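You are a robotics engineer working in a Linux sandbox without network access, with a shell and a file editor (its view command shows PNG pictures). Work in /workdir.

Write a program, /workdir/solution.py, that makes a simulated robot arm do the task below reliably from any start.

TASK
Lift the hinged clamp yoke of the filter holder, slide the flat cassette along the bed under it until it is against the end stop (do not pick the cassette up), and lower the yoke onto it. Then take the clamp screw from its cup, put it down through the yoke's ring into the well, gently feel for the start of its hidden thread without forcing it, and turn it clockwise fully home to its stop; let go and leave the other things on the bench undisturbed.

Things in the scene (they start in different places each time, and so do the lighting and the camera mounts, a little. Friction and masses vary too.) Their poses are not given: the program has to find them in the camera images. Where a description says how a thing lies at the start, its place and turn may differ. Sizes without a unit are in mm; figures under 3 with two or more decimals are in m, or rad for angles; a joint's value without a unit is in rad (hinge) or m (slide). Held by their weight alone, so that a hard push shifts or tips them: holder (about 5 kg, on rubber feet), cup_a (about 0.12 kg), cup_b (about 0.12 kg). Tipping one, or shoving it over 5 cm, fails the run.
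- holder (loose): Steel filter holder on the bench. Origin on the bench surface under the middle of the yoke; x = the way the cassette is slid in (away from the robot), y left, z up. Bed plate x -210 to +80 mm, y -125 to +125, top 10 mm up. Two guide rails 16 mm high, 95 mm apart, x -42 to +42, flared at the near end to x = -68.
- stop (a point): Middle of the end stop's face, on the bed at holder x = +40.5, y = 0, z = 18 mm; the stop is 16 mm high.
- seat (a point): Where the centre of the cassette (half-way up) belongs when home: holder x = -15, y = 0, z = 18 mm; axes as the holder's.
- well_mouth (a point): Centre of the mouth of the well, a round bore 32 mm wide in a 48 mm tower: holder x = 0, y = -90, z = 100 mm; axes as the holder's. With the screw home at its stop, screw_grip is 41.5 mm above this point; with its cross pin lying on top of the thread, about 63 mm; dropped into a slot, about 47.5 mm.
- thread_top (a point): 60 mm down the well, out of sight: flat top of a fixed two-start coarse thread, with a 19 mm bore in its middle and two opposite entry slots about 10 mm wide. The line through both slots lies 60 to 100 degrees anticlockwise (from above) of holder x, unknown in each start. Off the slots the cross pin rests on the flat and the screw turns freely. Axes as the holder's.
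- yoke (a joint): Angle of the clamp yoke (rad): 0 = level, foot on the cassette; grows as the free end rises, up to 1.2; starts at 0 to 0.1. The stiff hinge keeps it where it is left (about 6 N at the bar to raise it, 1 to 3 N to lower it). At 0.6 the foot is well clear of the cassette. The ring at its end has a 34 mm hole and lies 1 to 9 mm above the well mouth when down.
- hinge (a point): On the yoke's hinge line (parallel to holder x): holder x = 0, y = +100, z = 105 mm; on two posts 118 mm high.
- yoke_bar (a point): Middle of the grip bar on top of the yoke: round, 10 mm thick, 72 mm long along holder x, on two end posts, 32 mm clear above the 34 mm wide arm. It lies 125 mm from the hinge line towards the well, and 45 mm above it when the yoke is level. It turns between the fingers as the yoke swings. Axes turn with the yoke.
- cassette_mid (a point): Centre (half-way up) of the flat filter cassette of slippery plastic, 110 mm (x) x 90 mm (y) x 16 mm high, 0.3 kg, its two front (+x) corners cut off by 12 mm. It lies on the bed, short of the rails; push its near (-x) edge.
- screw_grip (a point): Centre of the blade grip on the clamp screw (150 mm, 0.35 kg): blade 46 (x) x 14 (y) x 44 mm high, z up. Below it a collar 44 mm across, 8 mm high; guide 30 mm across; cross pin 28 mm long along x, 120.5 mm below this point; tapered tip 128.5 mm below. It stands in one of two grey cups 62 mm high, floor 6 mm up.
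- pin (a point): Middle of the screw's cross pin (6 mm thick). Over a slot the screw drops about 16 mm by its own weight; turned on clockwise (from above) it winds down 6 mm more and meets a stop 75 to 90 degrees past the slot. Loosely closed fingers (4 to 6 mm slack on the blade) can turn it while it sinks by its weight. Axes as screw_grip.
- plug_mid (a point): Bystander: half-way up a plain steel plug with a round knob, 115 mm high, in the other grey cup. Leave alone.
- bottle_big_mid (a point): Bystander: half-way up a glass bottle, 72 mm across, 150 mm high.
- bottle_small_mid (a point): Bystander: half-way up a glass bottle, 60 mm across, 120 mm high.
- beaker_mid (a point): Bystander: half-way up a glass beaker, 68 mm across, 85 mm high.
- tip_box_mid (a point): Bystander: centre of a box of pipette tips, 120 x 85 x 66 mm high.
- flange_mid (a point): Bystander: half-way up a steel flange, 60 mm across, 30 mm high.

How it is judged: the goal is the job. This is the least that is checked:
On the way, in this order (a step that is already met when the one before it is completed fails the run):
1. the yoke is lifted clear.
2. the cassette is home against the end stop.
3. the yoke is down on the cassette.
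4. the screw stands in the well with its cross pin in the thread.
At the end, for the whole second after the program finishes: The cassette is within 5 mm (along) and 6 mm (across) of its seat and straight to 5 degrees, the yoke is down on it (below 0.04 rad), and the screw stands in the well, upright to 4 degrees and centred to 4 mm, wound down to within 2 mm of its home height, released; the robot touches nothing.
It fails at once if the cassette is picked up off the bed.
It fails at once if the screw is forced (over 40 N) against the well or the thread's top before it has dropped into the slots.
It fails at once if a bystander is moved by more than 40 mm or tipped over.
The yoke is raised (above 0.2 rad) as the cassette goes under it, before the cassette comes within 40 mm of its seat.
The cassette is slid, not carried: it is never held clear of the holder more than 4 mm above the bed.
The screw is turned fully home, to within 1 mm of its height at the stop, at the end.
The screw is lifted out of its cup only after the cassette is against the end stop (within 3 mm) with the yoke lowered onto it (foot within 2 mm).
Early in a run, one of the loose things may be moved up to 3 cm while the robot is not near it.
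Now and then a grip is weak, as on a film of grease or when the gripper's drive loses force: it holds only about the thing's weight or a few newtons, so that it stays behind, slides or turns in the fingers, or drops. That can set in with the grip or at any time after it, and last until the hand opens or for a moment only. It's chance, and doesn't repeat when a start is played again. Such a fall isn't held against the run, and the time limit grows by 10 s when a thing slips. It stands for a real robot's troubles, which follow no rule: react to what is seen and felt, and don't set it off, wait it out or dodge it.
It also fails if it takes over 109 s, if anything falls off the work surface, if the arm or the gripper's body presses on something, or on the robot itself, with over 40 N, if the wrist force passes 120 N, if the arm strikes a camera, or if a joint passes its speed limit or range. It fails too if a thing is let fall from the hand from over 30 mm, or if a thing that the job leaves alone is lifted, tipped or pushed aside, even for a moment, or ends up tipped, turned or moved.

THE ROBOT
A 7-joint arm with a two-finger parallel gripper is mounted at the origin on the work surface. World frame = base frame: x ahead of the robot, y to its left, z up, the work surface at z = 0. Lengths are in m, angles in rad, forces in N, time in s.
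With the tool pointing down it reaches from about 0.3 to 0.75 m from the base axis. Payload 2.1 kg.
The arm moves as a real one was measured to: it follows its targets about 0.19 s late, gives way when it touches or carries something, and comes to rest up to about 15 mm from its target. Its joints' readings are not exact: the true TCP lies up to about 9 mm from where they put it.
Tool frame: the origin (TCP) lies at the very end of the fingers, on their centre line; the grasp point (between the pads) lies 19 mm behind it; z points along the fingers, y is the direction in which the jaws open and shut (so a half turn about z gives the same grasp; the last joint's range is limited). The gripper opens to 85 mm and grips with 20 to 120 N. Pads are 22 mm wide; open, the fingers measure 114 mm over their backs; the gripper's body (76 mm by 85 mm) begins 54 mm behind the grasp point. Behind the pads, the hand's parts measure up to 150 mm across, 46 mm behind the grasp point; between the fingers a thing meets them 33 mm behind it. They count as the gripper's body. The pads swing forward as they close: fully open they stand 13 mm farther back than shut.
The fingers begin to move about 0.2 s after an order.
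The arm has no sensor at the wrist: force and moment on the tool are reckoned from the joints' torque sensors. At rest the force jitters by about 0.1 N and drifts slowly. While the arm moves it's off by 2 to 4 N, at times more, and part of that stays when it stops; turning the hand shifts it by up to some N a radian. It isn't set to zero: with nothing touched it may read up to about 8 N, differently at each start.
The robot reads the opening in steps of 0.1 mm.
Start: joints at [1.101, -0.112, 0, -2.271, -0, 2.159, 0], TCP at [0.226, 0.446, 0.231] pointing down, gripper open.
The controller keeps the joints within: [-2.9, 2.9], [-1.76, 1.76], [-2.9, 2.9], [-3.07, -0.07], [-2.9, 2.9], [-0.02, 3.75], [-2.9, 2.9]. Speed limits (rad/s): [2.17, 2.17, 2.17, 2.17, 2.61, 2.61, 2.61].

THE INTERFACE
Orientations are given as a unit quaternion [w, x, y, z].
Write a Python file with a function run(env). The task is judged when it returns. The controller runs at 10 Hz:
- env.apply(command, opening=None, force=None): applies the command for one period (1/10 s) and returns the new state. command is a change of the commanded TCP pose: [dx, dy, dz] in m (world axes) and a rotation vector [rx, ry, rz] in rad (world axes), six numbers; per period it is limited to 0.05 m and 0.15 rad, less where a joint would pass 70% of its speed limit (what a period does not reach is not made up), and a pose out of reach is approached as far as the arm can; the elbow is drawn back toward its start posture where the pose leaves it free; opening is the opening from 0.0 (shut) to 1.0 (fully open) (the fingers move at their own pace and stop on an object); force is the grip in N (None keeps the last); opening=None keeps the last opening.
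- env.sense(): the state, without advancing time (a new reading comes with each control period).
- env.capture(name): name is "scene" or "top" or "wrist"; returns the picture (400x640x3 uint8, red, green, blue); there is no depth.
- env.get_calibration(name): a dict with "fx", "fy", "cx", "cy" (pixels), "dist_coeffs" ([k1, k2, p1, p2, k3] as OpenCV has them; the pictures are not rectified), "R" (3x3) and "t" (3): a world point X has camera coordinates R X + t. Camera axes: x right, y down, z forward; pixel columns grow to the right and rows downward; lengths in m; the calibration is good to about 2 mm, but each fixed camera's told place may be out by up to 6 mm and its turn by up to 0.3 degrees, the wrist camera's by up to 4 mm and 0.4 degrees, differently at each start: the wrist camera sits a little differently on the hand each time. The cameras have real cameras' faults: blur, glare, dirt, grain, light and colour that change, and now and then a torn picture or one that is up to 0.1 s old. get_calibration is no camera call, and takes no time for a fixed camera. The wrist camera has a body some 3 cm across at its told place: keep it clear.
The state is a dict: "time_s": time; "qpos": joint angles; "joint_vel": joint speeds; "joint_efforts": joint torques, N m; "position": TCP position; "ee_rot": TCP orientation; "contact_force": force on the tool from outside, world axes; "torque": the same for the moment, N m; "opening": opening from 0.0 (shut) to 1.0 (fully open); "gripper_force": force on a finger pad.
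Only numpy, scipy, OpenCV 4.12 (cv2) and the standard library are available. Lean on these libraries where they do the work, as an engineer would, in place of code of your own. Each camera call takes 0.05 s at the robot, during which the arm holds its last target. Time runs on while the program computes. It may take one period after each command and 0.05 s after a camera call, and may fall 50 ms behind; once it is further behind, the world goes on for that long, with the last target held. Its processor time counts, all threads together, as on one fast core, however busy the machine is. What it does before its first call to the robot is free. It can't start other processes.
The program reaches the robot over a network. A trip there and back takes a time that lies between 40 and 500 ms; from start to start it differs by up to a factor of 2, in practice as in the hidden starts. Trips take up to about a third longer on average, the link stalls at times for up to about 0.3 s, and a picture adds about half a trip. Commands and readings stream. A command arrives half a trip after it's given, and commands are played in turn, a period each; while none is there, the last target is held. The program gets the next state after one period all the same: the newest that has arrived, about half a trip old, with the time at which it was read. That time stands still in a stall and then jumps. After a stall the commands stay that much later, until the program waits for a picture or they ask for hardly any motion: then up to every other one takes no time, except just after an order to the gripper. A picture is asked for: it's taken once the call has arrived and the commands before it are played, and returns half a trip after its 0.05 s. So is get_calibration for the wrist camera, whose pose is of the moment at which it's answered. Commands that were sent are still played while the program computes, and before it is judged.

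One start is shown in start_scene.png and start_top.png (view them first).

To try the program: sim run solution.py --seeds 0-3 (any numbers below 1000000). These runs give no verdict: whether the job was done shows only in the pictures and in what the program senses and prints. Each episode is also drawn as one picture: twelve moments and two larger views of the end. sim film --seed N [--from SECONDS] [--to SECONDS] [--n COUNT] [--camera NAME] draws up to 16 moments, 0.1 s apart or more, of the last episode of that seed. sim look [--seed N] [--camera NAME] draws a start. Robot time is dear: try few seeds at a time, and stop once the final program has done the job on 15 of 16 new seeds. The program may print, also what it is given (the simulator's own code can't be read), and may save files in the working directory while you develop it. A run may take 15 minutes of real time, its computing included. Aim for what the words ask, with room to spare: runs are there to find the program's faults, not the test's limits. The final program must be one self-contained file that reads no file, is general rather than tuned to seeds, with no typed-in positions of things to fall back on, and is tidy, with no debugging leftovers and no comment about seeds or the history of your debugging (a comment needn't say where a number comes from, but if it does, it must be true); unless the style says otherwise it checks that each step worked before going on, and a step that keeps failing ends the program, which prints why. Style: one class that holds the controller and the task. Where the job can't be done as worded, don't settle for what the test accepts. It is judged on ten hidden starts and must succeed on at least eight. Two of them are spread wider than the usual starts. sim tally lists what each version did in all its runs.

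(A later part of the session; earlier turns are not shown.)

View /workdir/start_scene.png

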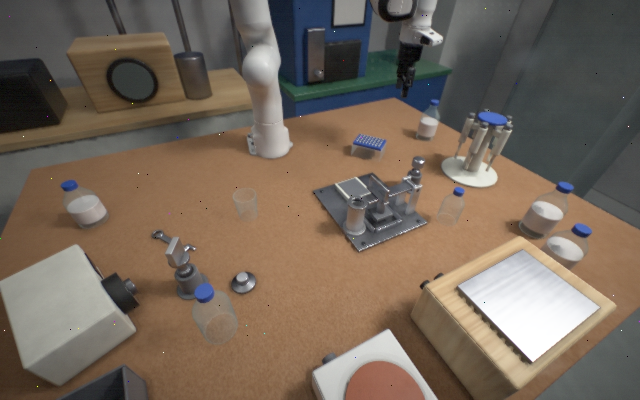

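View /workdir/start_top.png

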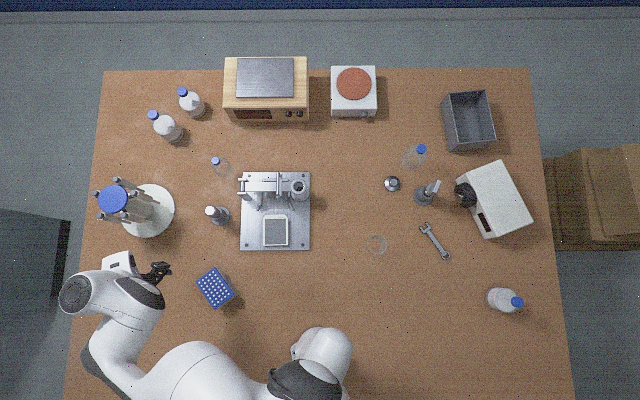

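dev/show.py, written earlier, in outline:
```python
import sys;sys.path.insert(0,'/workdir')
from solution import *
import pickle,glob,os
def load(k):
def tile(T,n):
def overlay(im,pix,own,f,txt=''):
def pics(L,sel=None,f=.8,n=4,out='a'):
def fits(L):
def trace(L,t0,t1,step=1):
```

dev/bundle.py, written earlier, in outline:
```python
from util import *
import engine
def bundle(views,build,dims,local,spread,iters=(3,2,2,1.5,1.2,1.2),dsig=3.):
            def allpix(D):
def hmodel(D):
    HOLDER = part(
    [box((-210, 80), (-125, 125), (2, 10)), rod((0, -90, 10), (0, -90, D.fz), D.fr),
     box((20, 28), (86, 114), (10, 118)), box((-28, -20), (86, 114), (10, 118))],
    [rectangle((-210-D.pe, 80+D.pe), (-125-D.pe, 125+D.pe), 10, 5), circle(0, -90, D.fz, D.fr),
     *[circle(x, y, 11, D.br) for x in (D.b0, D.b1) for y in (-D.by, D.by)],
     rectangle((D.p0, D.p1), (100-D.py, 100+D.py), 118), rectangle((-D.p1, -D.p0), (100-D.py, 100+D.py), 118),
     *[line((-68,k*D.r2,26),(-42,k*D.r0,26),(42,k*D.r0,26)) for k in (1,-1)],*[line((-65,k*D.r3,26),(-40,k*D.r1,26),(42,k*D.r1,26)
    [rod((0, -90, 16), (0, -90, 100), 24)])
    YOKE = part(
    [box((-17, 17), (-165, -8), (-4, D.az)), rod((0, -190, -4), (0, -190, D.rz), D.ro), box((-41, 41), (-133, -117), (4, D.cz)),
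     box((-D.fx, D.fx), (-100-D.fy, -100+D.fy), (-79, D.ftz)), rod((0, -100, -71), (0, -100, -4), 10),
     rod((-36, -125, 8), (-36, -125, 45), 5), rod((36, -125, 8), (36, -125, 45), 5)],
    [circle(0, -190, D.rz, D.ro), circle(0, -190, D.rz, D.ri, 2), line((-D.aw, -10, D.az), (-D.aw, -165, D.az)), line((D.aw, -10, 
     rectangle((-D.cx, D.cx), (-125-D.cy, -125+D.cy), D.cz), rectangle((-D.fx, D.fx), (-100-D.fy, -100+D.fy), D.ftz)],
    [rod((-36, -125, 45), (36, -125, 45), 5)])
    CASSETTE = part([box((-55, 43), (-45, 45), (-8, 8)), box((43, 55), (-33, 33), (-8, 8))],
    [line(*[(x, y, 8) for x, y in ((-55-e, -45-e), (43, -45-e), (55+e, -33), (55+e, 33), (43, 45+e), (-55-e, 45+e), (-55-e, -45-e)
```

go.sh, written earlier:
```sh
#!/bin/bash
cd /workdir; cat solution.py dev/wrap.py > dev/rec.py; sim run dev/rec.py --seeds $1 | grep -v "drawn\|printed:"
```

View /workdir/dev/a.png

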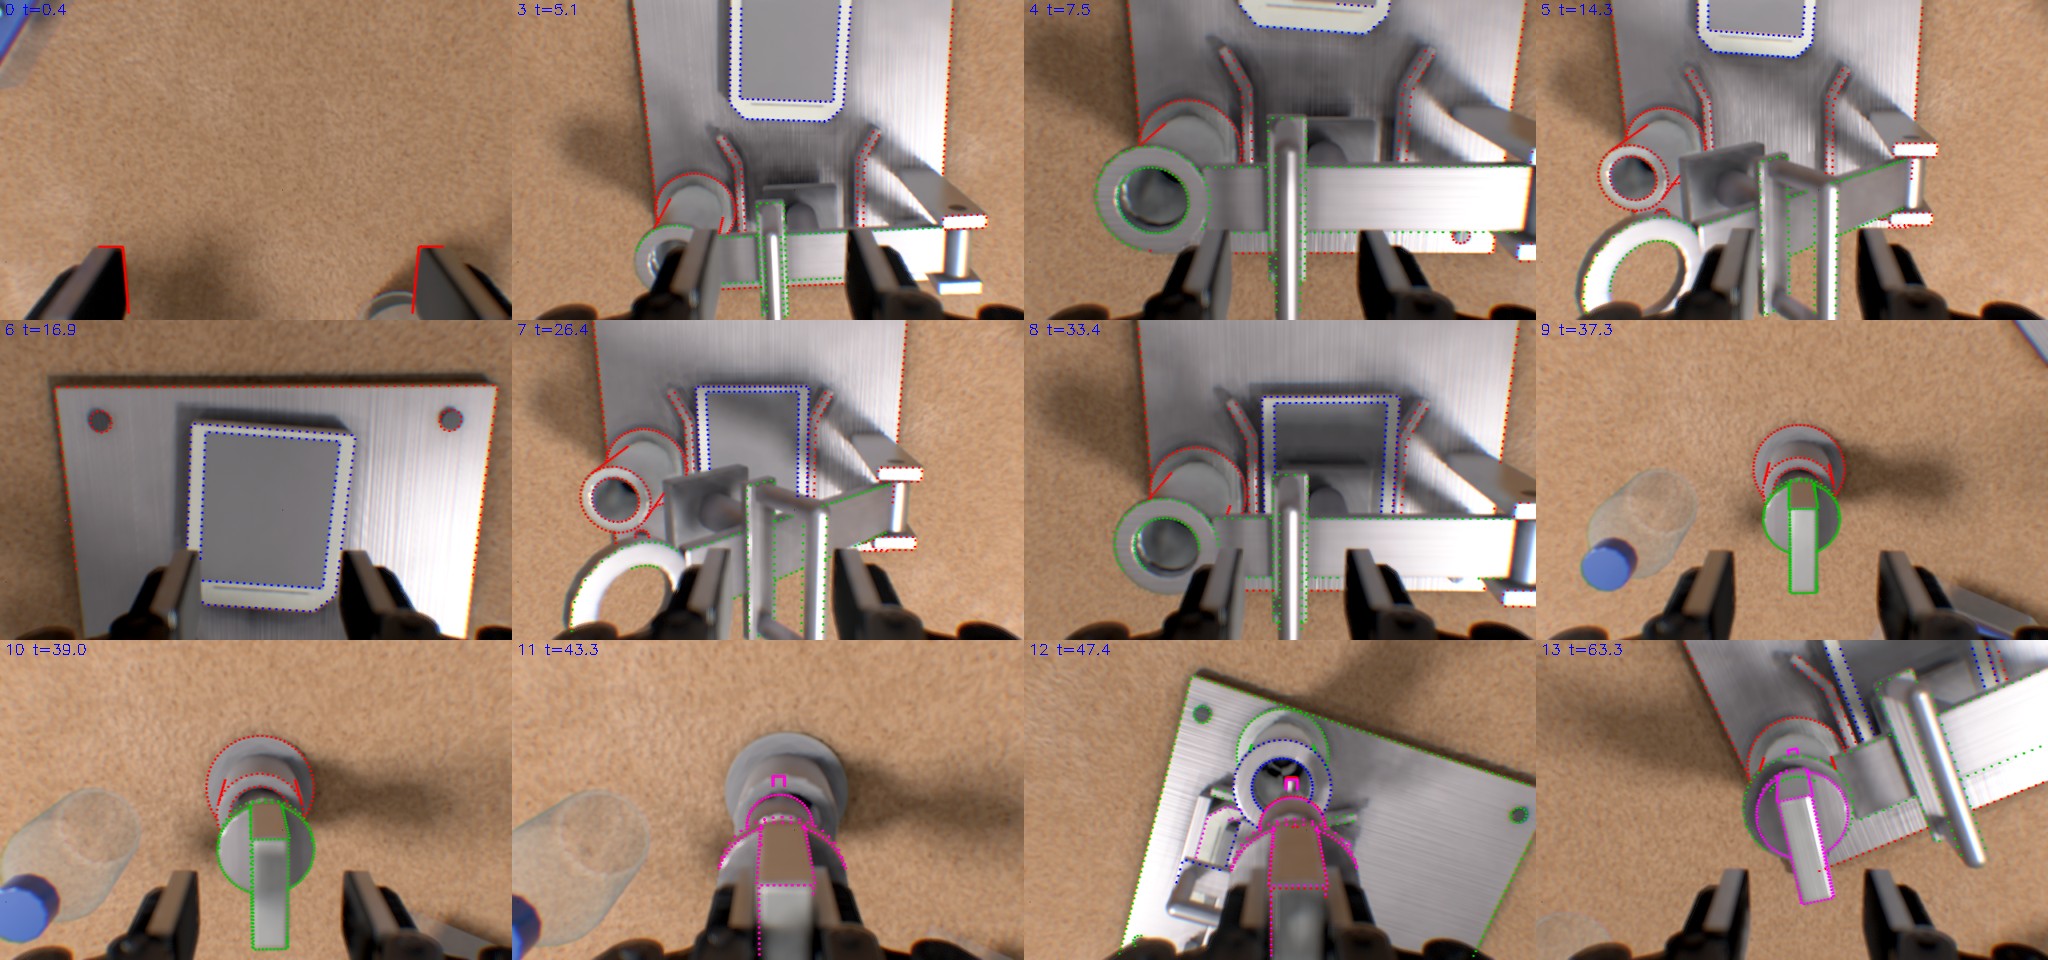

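```bash
cd /workdir; dev/go.sh 0-2,4
```

```text
seed 0: ran (71.03 s, 2.08 s of it while the program computed)
  peaks (forces smoothed over 0.04 s; joint_speed as a share of its limit): {'wrist_N': 6.99, 'joint_speed': 0.62}
    -17.467180942443363 (np.float64(0.03847656311737193), np.float64(0.15470395140253665))
    OK /workdir/dev/logs/r_221529_2958.pkl t=69.3
seed 1: ran (65.75 s, 2.06 s of it while the program computed)
  peaks (forces smoothed over 0.04 s; joint_speed as a share of its limit): {'wrist_N': 8.31, 'joint_speed': 0.43}
    -36.16891222373481 (np.float64(0.03722929194575718), np.float64(-0.16259733307756416))
    OK /workdir/dev/logs/r_221508_0348.pkl t=64.0
seed 2: ran (66.25 s, 2.08 s of it while the program computed)
  peaks (forces smoothed over 0.04 s; joint_speed as a share of its limit): {'wrist_N': 8.09, 'joint_speed': 0.65}
    -21.101101286321484 (np.float64(0.039672891622476975), np.float64(0.02164731900766587))
    OK /workdir/dev/logs/r_221504_4111.pkl t=64.5
seed 4: ran (65.01 s, 1.86 s of it while the program computed)
  peaks (forces smoothed over 0.04 s; joint_speed as a share of its limit): {'wrist_N': 10.37, 'joint_speed': 0.47}
    -37.33772109792797 (np.float64(0.04005104518327011), np.float64(-0.20898260214370304))
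    OK /workdir/dev/logs/r_221505_6032.pkl t=63.3
4 run
```

```bash
cd /workdir; cat > dev/t18.py <<'E'
from show import *
np.set_printoptions(precision=2)
def obs_of(L):
    O=[]
    for q in L['fits']:
        if q['who'].startswith('look_at_holder'):
            p=L['pics'][q['pic']];O.append((p['s']['qpos'],inverse(q['cam'])@q['poses'][0],p['st']['mount'],q['t'],np.linalg.norm(jacobian(joint_frames(p['s']['qpos']),p['s']['position'])[:3]@p['s']['joint_vel'])))
    return O
for k in sys.argv[1:]:
  L=load(k);O=obs_of(L);h=L['log'][-1]['holder'];print(k,L['log'][-1]['off']/DEG,L['fits'][0]['x'][:3]*1e3)
  for name,sq,sc,st in (('wrist',[1e-5]*4+[.03,.03,1e-5],1e-5,1e-6),('+camrot',[1e-5]*4+[.03,.03,.03],.007,1e-6),('+camtr',[1e-5]*4+[.03,.03,.03],1e-5,.003),('all',[1e-5,.01,.01,.01,.02,.02,.02],.007,.002)):
    def res(z,pr=False):
        out=[]
        for q,CH,mount,t,v in O:
            T=joint_frames(q+z[:7])[-1]@FLANGE_TO_TCP@pose(z[14:17],z[7:10])@mount@CH@shift(z=.05)
            e=difference(T,pose((z[10],z[11],z[12]+.05),(0,0,z[13])));out.append(np.r_[e[:3]/.0005,e[3:]/.003])
            if pr:print('   %.1f'%t,e[:3]*1e3,e[3:]/DEG,'v=%.1f'%(v*1e3))
        return np.r_[np.ravel(out),z[:7]/sq,z[7:10]/sc,z[12]/.003,z[14:17]/st]
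    s=least_squares(res,np.r_[np.zeros(10),*h[:3,3],heading(h),0,0,0]);z=s.x
    print(name,'cost',round(s.cost,1),z[:7]/DEG,z[7:10]/DEG,z[14:17]*1e3,z[12]*1e3)
    if name in('wrist',):res(z,True)
E
python3 dev/t18.py 221362 2958 0348 4111 6032
```

```text
221362 [ 1.4  -1.01] [ 0.77 -1.58 -3.14]
wrist cost 57.5 [-0.   -0.    0.   -0.    1.37 -1.06  0.  ] [0. 0. 0.] [ 0. -0.  0.] 0.5679904105110405
   5.1 [-0.13  0.56  0.56] [-0.17 -0.02 -0.08] v=9.1
   7.5 [ 0.13 -0.31  0.  ] [-0.1  -0.01 -0.08] v=1.7
   14.3 [-1.27  0.77 -0.49] [0.08 0.28 0.11] v=12.2
   16.9 [1.38 0.67 0.9 ] [-0.03 -0.02  0.18] v=11.5
   26.4 [ 0.09  0.28 -0.12] [ 0.12  0.16 -0.01] v=5.3
   33.4 [-1.07 -0.11 -0.9 ] [-0.09 -0.03 -0.19] v=9.1
   47.4 [ 3.12 -1.15  0.59] [ 0.03 -0.08 -0.04] v=5.0
   63.3 [-2.25 -0.72 -0.52] [-0.12  0.16  0.11] v=7.5
+camrot cost 38.1 [ 0.   -0.    0.   -0.    1.07 -1.29  0.67] [0.27 0.35 0.04] [ 0. -0.  0.] 0.30396664442806326
+camtr cost 29.2 [ 0.   -0.    0.   -0.    1.33 -1.04  0.65] [0. 0. 0.] [ 2.17 -1.23  0.59] 0.017785663986927814
all cost 20.5 [ 0.   -0.45  0.4  -0.84  1.12 -0.62  0.69] [0.19 0.02 0.08] [ 2.08 -0.94 -0.27] -0.8315480936556239
2958 [ 1.28 -1.16] [ 3.22 -2.74 -2.77]
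wrist cost 72.7 [-0.    0.    0.   -0.    1.29 -1.18  0.  ] [0. 0. 0.] [ 0. -0.  0.] 0.31258214687565705
   5.2 [-0.3   1.04 -0.15] [ 0.07 -0.06 -0.01] v=4.3
   7.0 [ 1.66 -0.19  0.46] [-0.11 -0.12  0.02] v=13.1
   13.8 [-1.55 -0.03 -0.09] [0.09 0.13 0.13] v=12.6
   16.0 [ 1.24  0.68 -0.5 ] [0.06 0.04 0.01] v=1.0
   25.3 [-0.29  0.63  1.03] [ 0.04  0.04 -0.05] v=11.3
   33.0 [-1.03  0.18 -1.4 ] [-0.11  0.13 -0.04] v=14.2
   54.2 [ 2.68 -2.25  1.42] [ 0.03 -0.24 -0.15] v=8.2
   69.3 [-2.42 -0.05 -0.76] [-0.14  0.01  0.08] v=12.1
+camrot cost 48.0 [ 0.    0.    0.   -0.    1.01 -1.47  0.69] [0.28 0.4  0.04] [ 0. -0.  0.] -0.002041901475643254
+camtr cost 39.5 [ 0.    0.    0.   -0.    1.24 -1.13  0.66] [0. 0. 0.] [ 2.61 -0.86  0.47] -0.057053061119501466
all cost 31.2 [ 0.    0.05  0.02 -0.57  1.05 -0.59  0.8 ] [0.22 0.05 0.1 ] [ 2.45 -0.3  -0.98] -2.7662686053042673
0348 [ 0.96 -1.25] [ 2.64  1.13 -2.37]
wrist cost 71.8 [-0.    0.    0.   -0.    1.11 -1.23  0.  ] [0. 0. 0.] [ 0. -0. -0.] -0.776625744355763
   4.6 [ 0.28 -0.05 -0.65] [ 0.11  0.13 -0.25] v=6.1
   6.8 [1.97 0.32 1.49] [ 0.11 -0.15  0.05] v=13.1
   14.4 [-2.25 -0.59  0.22] [0.34 0.1  0.2 ] v=5.5
   16.8 [1.18 1.81 1.01] [ 0.18 -0.09  0.29] v=13.9
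   26.0 [-0.03  0.3  -0.39] [-0.03  0.11 -0.08] v=14.4
   33.8 [-1.49 -0.6  -1.25] [-0.   -0.05 -0.05] v=11.2
   47.9 [ 1.83 -0.47  0.89] [ 0.14  0.07 -0.21] v=2.3
   64.0 [-1.48 -0.71 -1.35] [-0.11 -0.01  0.04] v=16.5
+camrot cost 66.9 [-0.    0.    0.   -0.    0.95 -1.32  0.49] [0.13 0.14 0.03] [ 0. -0. -0.] -0.8961296946197703
+camtr cost 59.9 [ 0.    0.    0.   -0.    1.05 -1.2   0.62] [ 0. -0.  0.] [ 1.3  -0.86  0.02] -0.7566145579067942
all cost 51.4 [ 0.   -0.19  0.55 -0.83  1.03 -0.5   0.43] [ 0.03 -0.12  0.05] [ 1.59 -0.99 -1.08] -3.2872795373748316
4111 [ 0.9  -0.95] [ 4.16 -2.11 -0.89]
wrist cost 42.6 [-0.    0.    0.   -0.    1.01 -0.96  0.  ] [-0.  0.  0.] [0. 0. 0.] 0.563905273778974
   5.1 [0.57 0.77 0.72] [ 0.19 -0.08 -0.1 ] v=3.0
   7.9 [-0.02 -0.32  0.09] [-0.12 -0.02 -0.01] v=3.3
   15.2 [-1.58  0.5   0.23] [0.15 0.18 0.12] v=8.7
   17.7 [ 0.98  0.88 -0.46] [ 0.09 -0.05 -0.04] v=1.1
   27.7 [ 0.04  0.77 -0.45] [0.17 0.07 0.  ] v=2.5
   35.9 [ 0.08  0.45 -0.15] [ 0.06 -0.07 -0.09] v=1.9
   49.1 [ 0.26 -3.3  -0.07] [-0.25  0.05  0.21] v=8.5
   64.5 [-0.34  0.26  0.11] [-0.    0.06 -0.09] v=1.7
+camrot cost 21.8 [ 0.    0.    0.   -0.    1.09 -1.22  0.19] [-0.18  0.35  0.01] [0. 0. 0.] 0.2904515116263701
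+camtr cost 16.5 [ 0.    0.    0.   -0.    0.94 -0.91  0.36] [-0.  0.  0.] [1.85 1.24 0.58] 0.06528384419342459
all cost 10.8 [-0.   -0.15  0.55 -0.54  0.86 -0.61  0.29] [-0.08  0.1   0.04] [ 1.53  0.8  -0.36] -1.296496067296592
6032 [-0.02 -1.61] [ 0.24 -1.57  1.44]
wrist cost 124.8 [-0.    0.   -0.   -0.    0.56 -1.57  0.  ] [-0.  0.  0.] [ 0. -0.  0.] -0.7989006706415861
   4.9 [ 0.63 -1.66 -0.27] [ 1.08 -0.21 -0.27] v=10.6
   7.3 [ 0.45  1.45 -0.76] [0.58 0.13 0.07] v=2.8
   14.7 [-0.63 -1.78 -0.07] [ 0.41 -0.02  0.1 ] v=6.4
   17.0 [1.4  3.08 0.17] [ 0.43 -0.03  0.03] v=14.9
   26.3 [ 0.73 -0.65  1.69] [ 0.25 -0.04 -0.08] v=4.0
   33.7 [-1.16 -0.06 -1.13] [0.26 0.19 0.05] v=7.5
   46.4 [ 0.79 -1.01  2.21] [ 0.15  0.07 -0.05] v=5.6
   63.3 [-2.22  0.63 -1.87] [ 0.16 -0.1   0.15] v=5.0
+camrot cost 110.9 [ 0.    0.   -0.   -0.    0.44 -1.58  0.86] [-0.01  0.07  0.05] [ 0. -0. -0.] -0.810969810379658
+camtr cost 100.1 [ 0.    0.   -0.   -0.    0.4  -1.52  1.25] [-0. -0.  0.] [ 1.3  -0.95 -0.53] -0.19091491840132246
all cost 80.3 [-0.    0.05 -1.2  -0.73  0.74 -0.63  1.11] [-0.26 -0.16  0.14] [ 1.75 -1.92 -1.76] -4.03223204317074
```

```bash
cd /workdir; python3 dev/show.py 6032 'fits(L);pics(L,[3,4,5,8],1.5,2)'; cat > dev/t19.py <<'E'
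from bundle import *
import os
def fing(D,g=85,b=13.4):
    g+=D['g'];t=7;w0=D['w0'];w=D['w']
    return part([box((0,1),(0,1),(-200,-199))],[e for k in(1,-1) for e in (line((w,k*g/2,-b),(w0,k*g/2,-b),(w0,k*(g/2+t),-b),step=.5),line((w,k*g/2,-b-1),(w,k*g/2,-b-16),step=.5),line((w0,k*(g/2+D['t']),-b-2),(w0,k*(g/2+D['t2']),-b-9),step=.5))])
D0=dict(g=0,w=10,w0=-11,t=7.5,t2=8)
V=[];L=[];B=[]
def build(D,i):
    F=fing({**D,'w0':-11,'g':0});return lambda x:[(F,B[i]@pose(x[:3],x[3:]))]
for f in sorted(glob.glob('dev/p0_*'),key=os.path.getmtime):
    d=pickle.load(open(f,'rb'));c=d['wrist_cal']
    v=make_view(d['wrist'],c,campose(c));B.append(toolpose(d['s']));sc=build(D0,len(V));r=np.arange(-.007,.0071,.0005)
    x,s=search(v,sc,np.zeros(6),{0:r,1:r,2:r[::2]})
    x,q=refine([v],sc,x,[.004]*6,(3,2,1.2));V.append(v);L.append(x)
D,L=bundle(V,build,D0,L,[.004]*6,(3,3,2,2,1.5,1.5));print(np.mean(L,0)*1e3)
cv2.imwrite('dev/b.png',tile([draw(V[i],build(D,i),L[i],4)[1120:,160:760] for i in (4,7,5,3,10,8)],3))
E
python3 dev/t19.py
```

View /workdir/dev/a.png

View /workdir/dev/b.png

```text
  0.4 0 calibrate_wrist_camera<run [ 0.2 -1.6  1.4 -0.7  0.1 -1.3] [82]
  4.9 3 look_at_holder<raise_yoke [  17.5   -5.7    3.8   17.   -29.6    1.2   78.4 -125.    -3.9    3.4] [76 37 93  0]
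  7.3 4 look_at_holder<raise_yoke [  -1.8    4.2   -0.7   -8.2    6.4    8.    55.7 -125.    -3.9    3.4] [74 44 88  0]
 14.7 5 look_at_holder<inspect_yoke [   1.1   -5.3    1.6   -8.    -2.    -1.9  763.9 -125.    -3.9    3.4] [70 50 90  0]
 17.0 6 look_at_holder<slide_cassette [   0.3    9.7   -0.2   -1.7   -0.4    3.1  763.9 -124.3   -4.5    7.1] [85  0 83  0]
 26.3 7 look_at_holder<slide_cassette [  0.9  -8.3   2.   -7.4  -1.9  -6.3 753.7 -15.   -0.1  -2. ] [69 58 92  0]
 33.7 8 look_at_holder<inspect_yoke [ -3.1   1.6  -3.4  -5.3   3.7   4.1  -6.6 -15.   -0.1  -2. ] [85 44 77  0]
 36.6 9 look_at_cup<find_screw [ -3.5  -6.1  -2.5 -23.5   6.  148.4  -0.5   2.5] [54 69  0]
 38.3 10 look_at_cup<pick_screw [  0.4  -0.7   0.6 -24.8  13.   28.2  -0.4   2.3] [53 68  0]
 42.7 11 look_at_held_screw<pick_screw [ 0.8 -0.1 -0.1 -4.1  7.9 -3.2] [40  0]
 42.7 11 look_at_held_screw<pick_screw [ 3.1  0.4 -0.2 -7.1 32.1  6.7] [47  0]
 46.4 12 look_at_held_screw<insert_screw [ 0.5  0.2  0.5 -0.1  5.5  0.9] [42  0]
 46.4 12 look_at_held_screw<insert_screw [  1.1   0.3   1.5   1.9 -19.4   3. ] [49  0]
 46.4 12 look_at_holder<insert_screw [  1.6  -1.4   2.7  -6.5   1.5  -2.5  -6.6 -15.   -0.1  -2. ] [82 52 76  0  0]
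 63.3 13 look_at_holder<look_at_seated_screw [ -3.2   1.8  -4.    1.   -2.8   4.1  -6.6 -15.   -0.1  -2. ] [87 26 87  0  0]
 63.3 13 look_at_seated_screw<wind_screw [   1.7   -1.3   40.1    9.4  -15.2 -209. ] [58  0  0]
g=0.0(3.0)  w=8.8(0.2)  w0=-11.0(3.0)  t=8.1(0.1)  t2=8.2(0.1)
[ 1.85 -1.51 -1.27 -0.56  0.16 -0.6 ]
```

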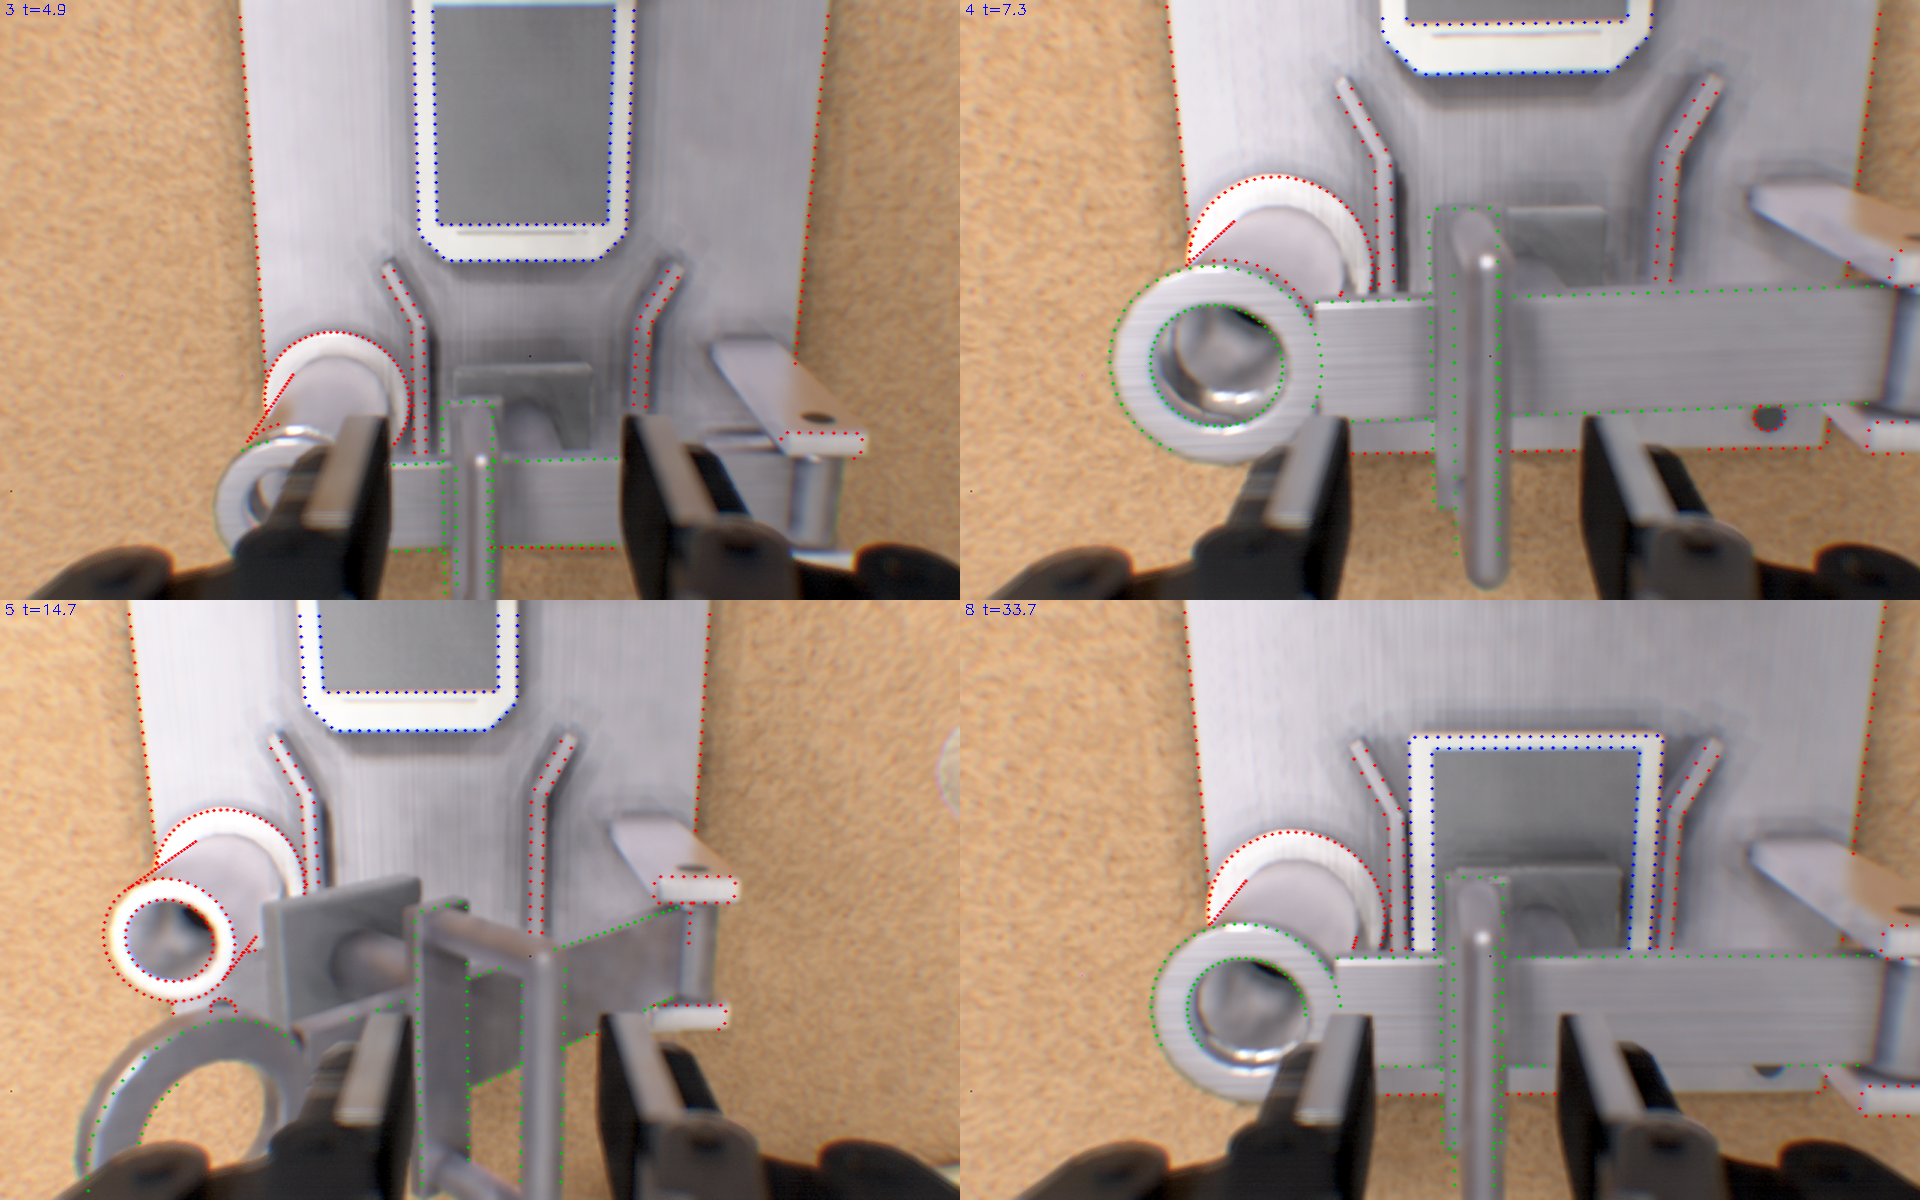

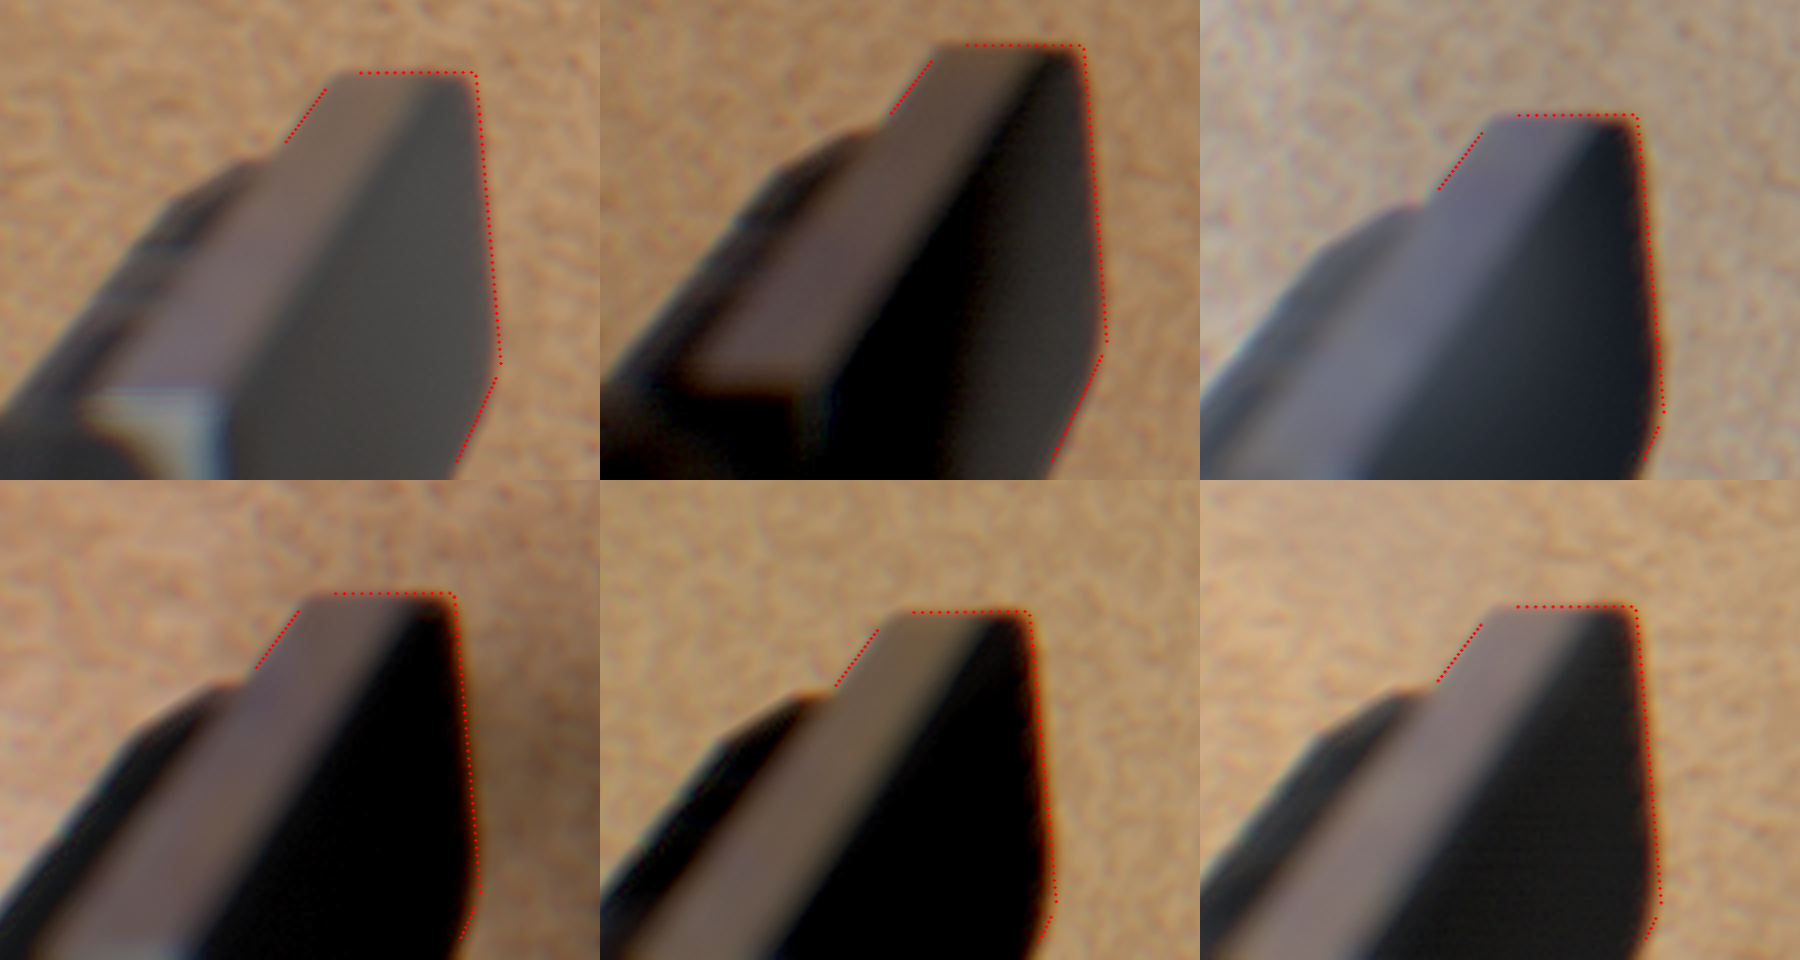

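```bash
cd /workdir; for k in 2958 0348 4111; do python3 dev/show.py $k 'fits(L)' | grep -v "holder<\(rai\|sli\|ins\)"; done; cat > dev/t20.py <<'E'
from show import *
T=[]
for k in ('221362','2958','0348','4111','6032'):
    L=load(k);R=[]
    for who in ('look_at_held_screw<pick','look_at_held_screw<ins'):
        q=[q for q in L['fits'] if q['who'].startswith(who)][0]
        R.append(overlay(L['pics'][q['pic']]['im'],q['pix'],q['own'],2.2)[330:800,530:930])
    q=[q for q in L['fits'] if q['who'].startswith('look_at_seated')][-1]
    R.append(overlay(L['pics'][q['pic']]['im'],q['pix'],q['own'],2.2)[330:800,530:930])
    T.append(np.vstack(R))
cv2.imwrite('dev/a.png',np.hstack(T))
E
python3 dev/t20.py
```

View /workdir/dev/a.png

```text
  0.3 0 calibrate_wrist_camera<run [ 3.2 -2.7 -2.8 -0.8  0.1 -1.6] [85]
 36.4 9 look_at_cup<find_screw [ -4.5  -3.2  -1.6   2.6  11.  -92.8  -1.5   2.8] [61 63  0]
 38.1 10 look_at_cup<pick_screw [ 3.9  0.2 -0.6 -1.1  5.7 -4.7 -2.   2.5] [63 66  0]
 42.4 11 look_at_held_screw<pick_screw [-0.4 -0.2  0.2 -8.2 -1.  -1.8] [22  0]
 42.4 11 look_at_held_screw<pick_screw [  1.7   0.1 -30.4 -15.5  -1.3   6.5] [46  0]
 45.0 12 look_at_cup<pick_screw [ -1.   -1.2  -0.1 -24.4  11.6   6.1  -2.7   2.7] [57 61  0]
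 49.4 13 look_at_held_screw<pick_screw [ 0.6  0.3  0.2 -5.8 -4.8  4.6] [45  0]
 49.4 13 look_at_held_screw<pick_screw [  0.7   0.3  -2.   -5.7 -14.4   4.3] [46  0]
 54.2 14 look_at_held_screw<insert_screw [ 0.4  0.2  0.3 -0.1  7.1  2. ] [42  0]
 54.2 14 look_at_held_screw<insert_screw [-0.3  0.2 -2.2  0.8 -1.5  3.9] [38  0]
 69.3 15 look_at_holder<look_at_seated_screw [ -5.6   1.1  -2.2  -3.7   3.8   3.9  -0.7 -16.   -0.9  -4. ] [68 43 58  0  0]
 69.3 15 look_at_seated_screw<wind_screw [  2.3  -0.4  38.5  -0.5  11.5 154.7] [46  0  0]
  0.5 0 calibrate_wrist_camera<run [ 2.6  1.1 -2.4 -0.9  0.2 -1.6] [84]
 37.3 9 look_at_cup<find_screw [ -0.2  -5.8  -2.7  27.   -5.3 148.8  -0.3   1.6] [72 65  0]
 39.3 10 look_at_cup<pick_screw [-1.  -2.9  0.9 20.8 -5.1 12.  -1.2  2.4] [72 66  0]
 43.5 11 look_at_held_screw<pick_screw [-0.7  0.2 -0.2  1.1 -3.5  2.9] [49  0]
 43.5 11 look_at_held_screw<pick_screw [-0.3  0.  -2.6 -1.  21.3 -0.9] [44  0]
 47.9 12 look_at_held_screw<insert_screw [-0.4 -0.1 -0.1 -3.6 -1.8 -1.3] [46  0]
 47.9 12 look_at_held_screw<insert_screw [-0.7 -0.1  0.5 -3.7 -2.9 -1.3] [46  0]
 64.0 13 look_at_holder<look_at_seated_screw [ -3.3   0.2  -2.2  -4.3  -0.5   4.5   2.6 -15.4   2.2   1.2] [84 60 87  0  0]
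 64.0 13 look_at_seated_screw<wind_screw [   2.6    1.2   37.2   -0.1    3.7 -162.6] [45  0  0]
  0.5 0 calibrate_wrist_camera<run [ 4.2 -2.1 -0.9  0.7  0.1  1.7] [76]
 38.9 9 look_at_cup<find_screw [  -4.7   -2.3   -2.1    1.7  -16.4 2974.9   -1.     2. ] [67 69  0]
 40.3 10 look_at_cup<pick_screw [ -0.8  -0.2   1.1   7.3 -17.3  -4.   -1.    1.8] [67 56  0]
 44.8 11 look_at_held_screw<pick_screw [ 0.2  0.2  0.2  1.1 -4.2  4.2] [47  0]
 44.8 11 look_at_held_screw<pick_screw [ -1.4   0.1   5.4   3.1 -42.7   3.6] [38  0]
 49.1 12 look_at_held_screw<insert_screw [0.4 0.3 0.2 1.2 9.3 0.2] [54  0]
 49.1 12 look_at_held_screw<insert_screw [ 0.5  0.3  0.   1.2 10.7  0.1] [53  0]
 64.5 13 look_at_holder<look_at_seated_screw [ -1.1   3.7   0.2   4.2   0.8  -5.2   0.1 -14.7  -1.1  -4.1] [71 50 87  0  0]
 64.5 13 look_at_seated_screw<wind_screw [ 1.1  0.1 39.7 -9.1 -3.6 21.6] [54  0  0]
```

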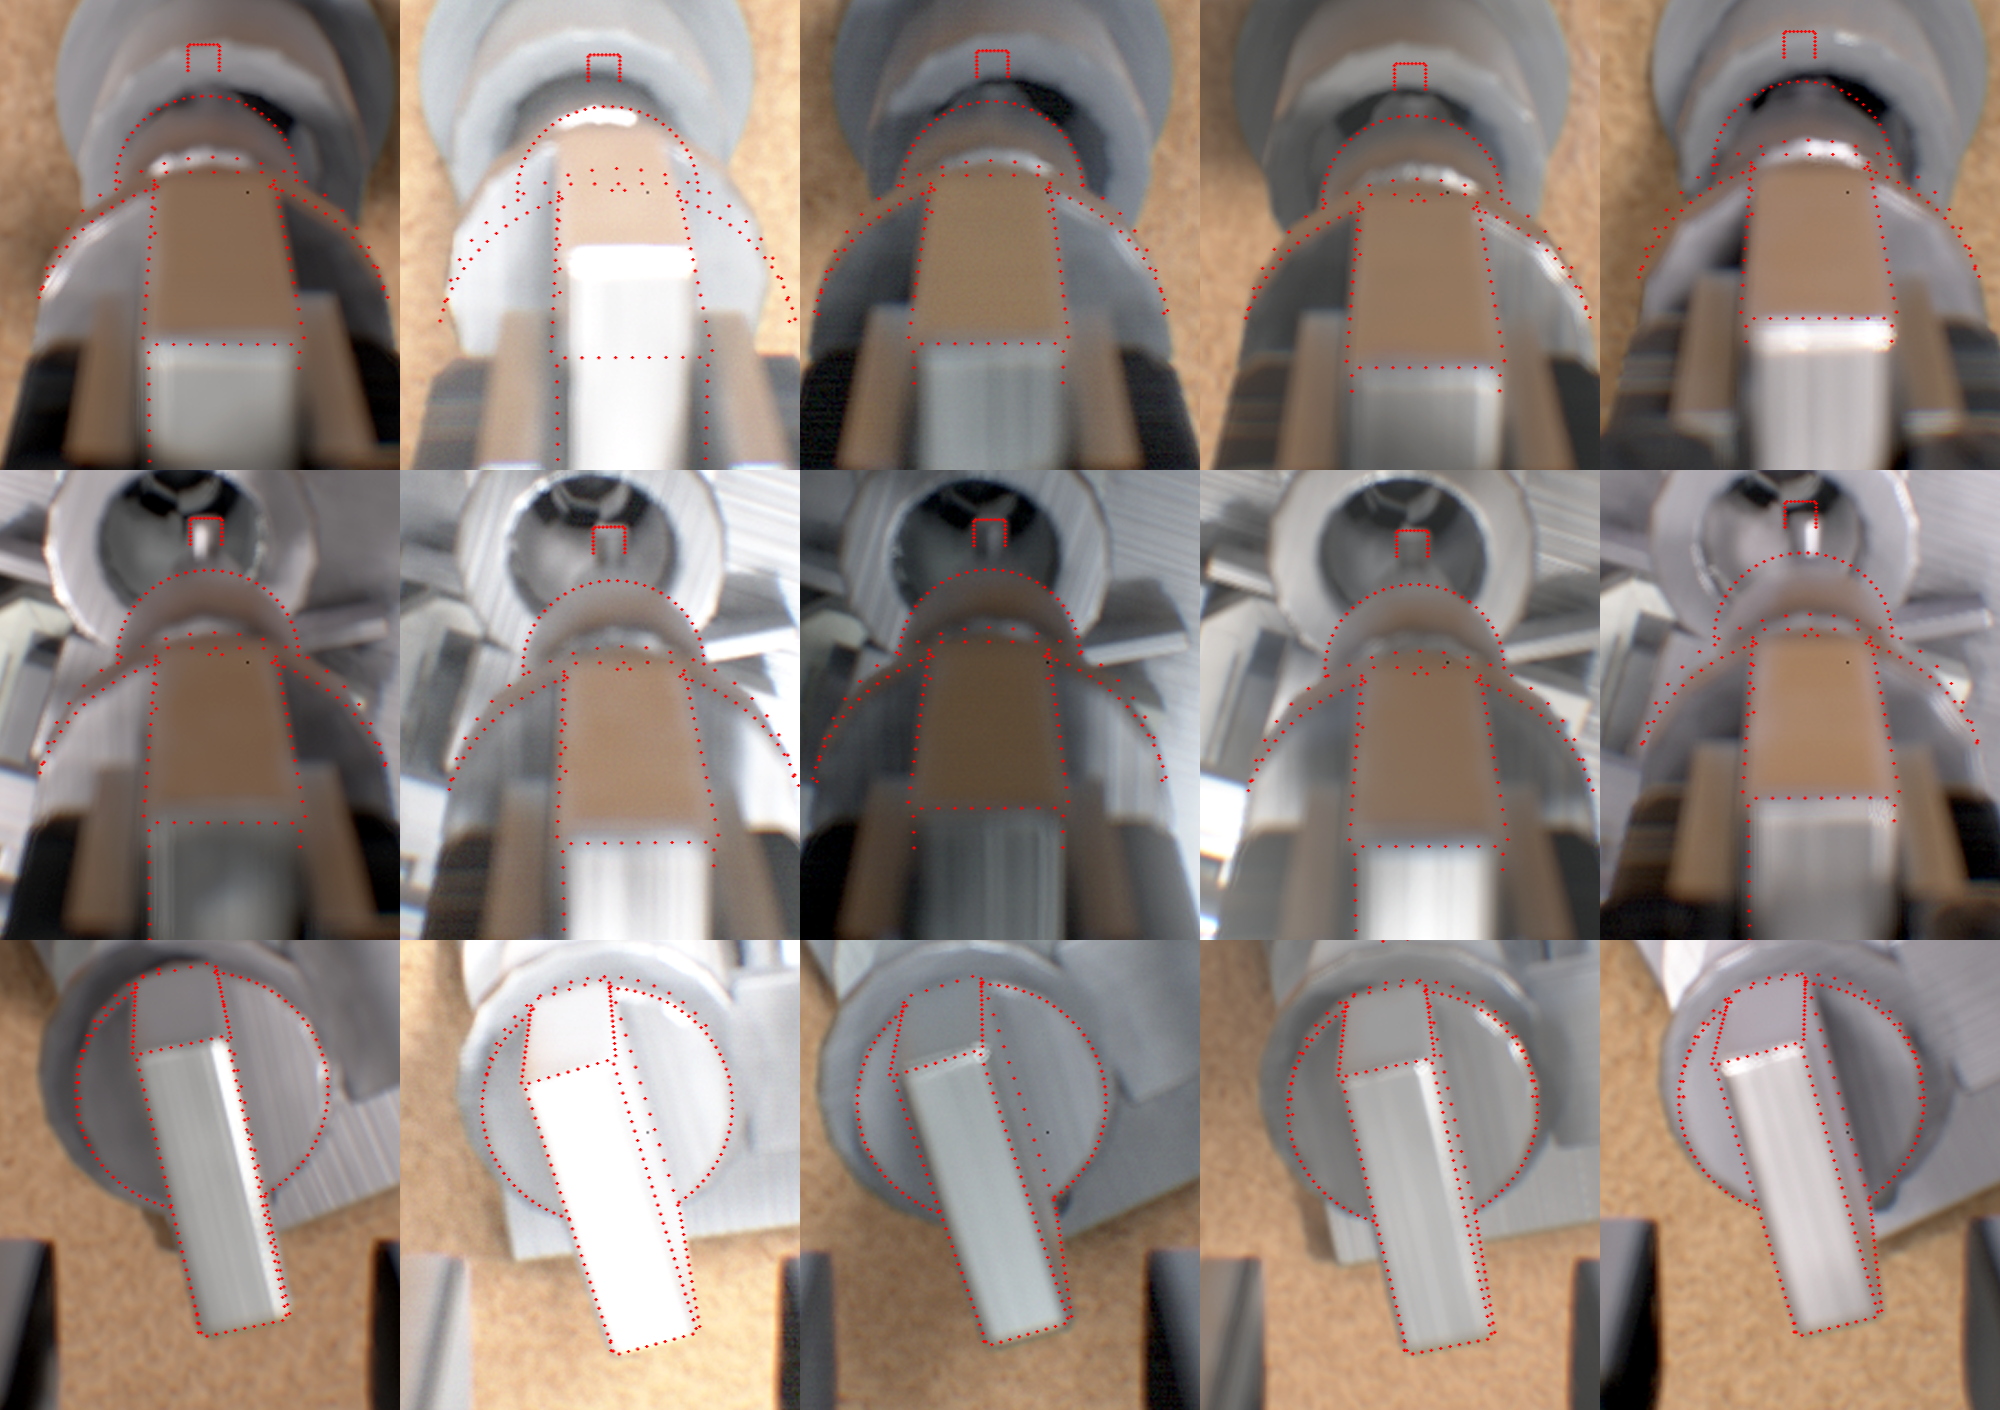

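```bash
cd /workdir; cat > dev/t21.py <<'E'
from show import *
import bundle as B
def screw(D):
    D=Record(**D)
    return part([box((-23,23),(-7,7),(-22,22)),rod((0,0,-30),(0,0,-22),22),rod((0,0,D.g1),(0,0,-62),15),rod((0,0,-123),(0,0,D.g1),8.5)],
      [rectangle((-D.bx,D.bx),(-D.by,D.by),22,1),circle(0,0,-22,D.cr,1),circle(0,0,-30,D.cr2,1),circle(0,0,D.g1,D.gr,1),*[line((x,y,-22),(x,y,22),step=2) for x in(-22.5,22.5) for y in(-D.sy,D.sy)],
      *[line((k*9,-3,-120.5),(k*D.pl,-3,-120.5),(k*D.pl,3,-120.5),(k*9,3,-120.5),step=.6) for k in (1,-1)]])
D0=dict(g1=-83,gr=15,bx=22.6,by=6.4,cr=22,cr2=22,sy=7,pl=14.5)
for mode in ('held','stand'):
    V=[];X=[];I=[]
    for k in ('221362','2958','0348','4111','6032'):
        L=load(k)
        if mode=='held':
            q=[q for q in L['fits'] if q['who'].startswith('look_at_held_screw<ins')][0];p=L['pics'][q['pic']]
            q0=[q for q in L['fits'] if q['who'].startswith('look_at_held_screw<pick')][-1];ih=L['pics'][q0['pic']]['st']['in_hand']
            V.append(make_view(p['im'],L['cal_wrist'],p['st']['mount'],.0074));I.append((ih,13));X.append(np.zeros(6))
        else:
            for q in L['fits']:
                if q['who'].startswith('look_at_cup'):
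                    p=L['pics'][q['pic']];V.append(make_view(p['im'],L['cal_wrist'],q['cam'],.0074));I.append((q['poses'][1],q['poses']));X.append(np.zeros(6))
    def build(D,i):
        S=screw(D)
        if mode=='held':return lambda x:[(S,I[i][0]@pose(x[:3],x[3:])),(fingers(13),np.eye(4))]
        return lambda x:[(S,I[i][0]@pose(x[:3],x[3:])),(fingers(45),I[i][1][2]),(part(CUP.solids),I[i][1][0])]
    D,X=B.bundle(V,build,D0,X,[.0005,.0007,.0003,.007,.004,.01],(3,3,2,2,1.5,1.5,1.5),3)
    print(np.array(X)*1e3)
    if mode=='held':
        T=[]
        for i in range(5):
            e=visible_edges(V[i],build(D,i),X[i]);T.append(overlay(V[i].picture,e.pixels,e.owners,2.4)[380:830,580:990])
        cv2.imwrite('dev/a.png',np.hstack(T))
E
python3 dev/t21.py
```

View /workdir/dev/a.png

```text
g1=-83.8(1.0)  gr=15.0(0.2)  bx=22.5(0.2)  by=6.2(0.1)  cr=22.3(0.1)  cr2=22.2(0.1)  sy=7.0(0.1)  pl=15.4(0.3)
[[-0.14  0.2   0.02  2.21 -0.88 -8.75]
 [ 0.65  0.42  0.01 -4.34 -4.29  3.9 ]
 [-0.21  0.26  0.05 -5.17  1.63  6.78]
 [ 0.69  0.35  0.11  4.05  0.74  0.97]
 [ 0.84 -0.12  0.14 -2.92  0.61 -7.37]]
g1=-83.0(3.0)  gr=15.0(3.0)  bx=22.6(0.1)  by=6.3(0.0)  cr=22.0(0.0)  cr2=22.2(0.1)  sy=6.8(0.1)  pl=14.5(3.0)
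[[-0.01 -0.12 -0.02  0.98  0.55 -5.59]
 [ 0.01 -0.11  0.   -0.72  0.14 -4.64]
 [-0.09 -0.   -0.    0.24 -1.39  1.92]
 [ 0.06 -0.05  0.02  0.39 -0.73 -3.3 ]
 [-0.03  0.05  0.02 -6.19 -0.86 -4.35]
 [-0.01  0.11 -0.04  0.61  0.74 -1.21]
 [-0.04  0.14  0.04  2.42  0.53  0.  ]
 [-0.01 -0.04 -0.03  3.52 -0.91 -1.15]
 [ 0.01  0.06  0.04 -0.24 -0.14 -3.2 ]
 [ 0.08 -0.11 -0.05 -0.62 -1.37 -1.25]
 [ 0.01 -0.1   0.02 -2.76 -1.95 -3.83]]
```

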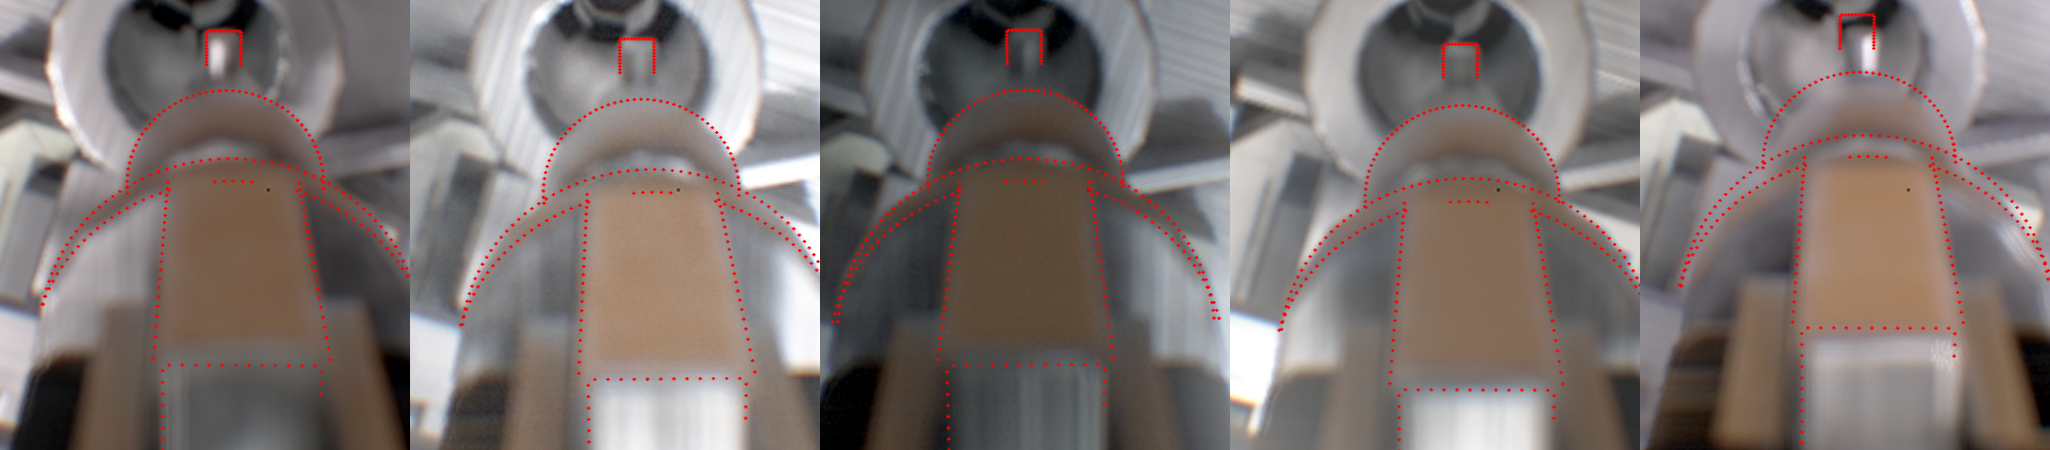

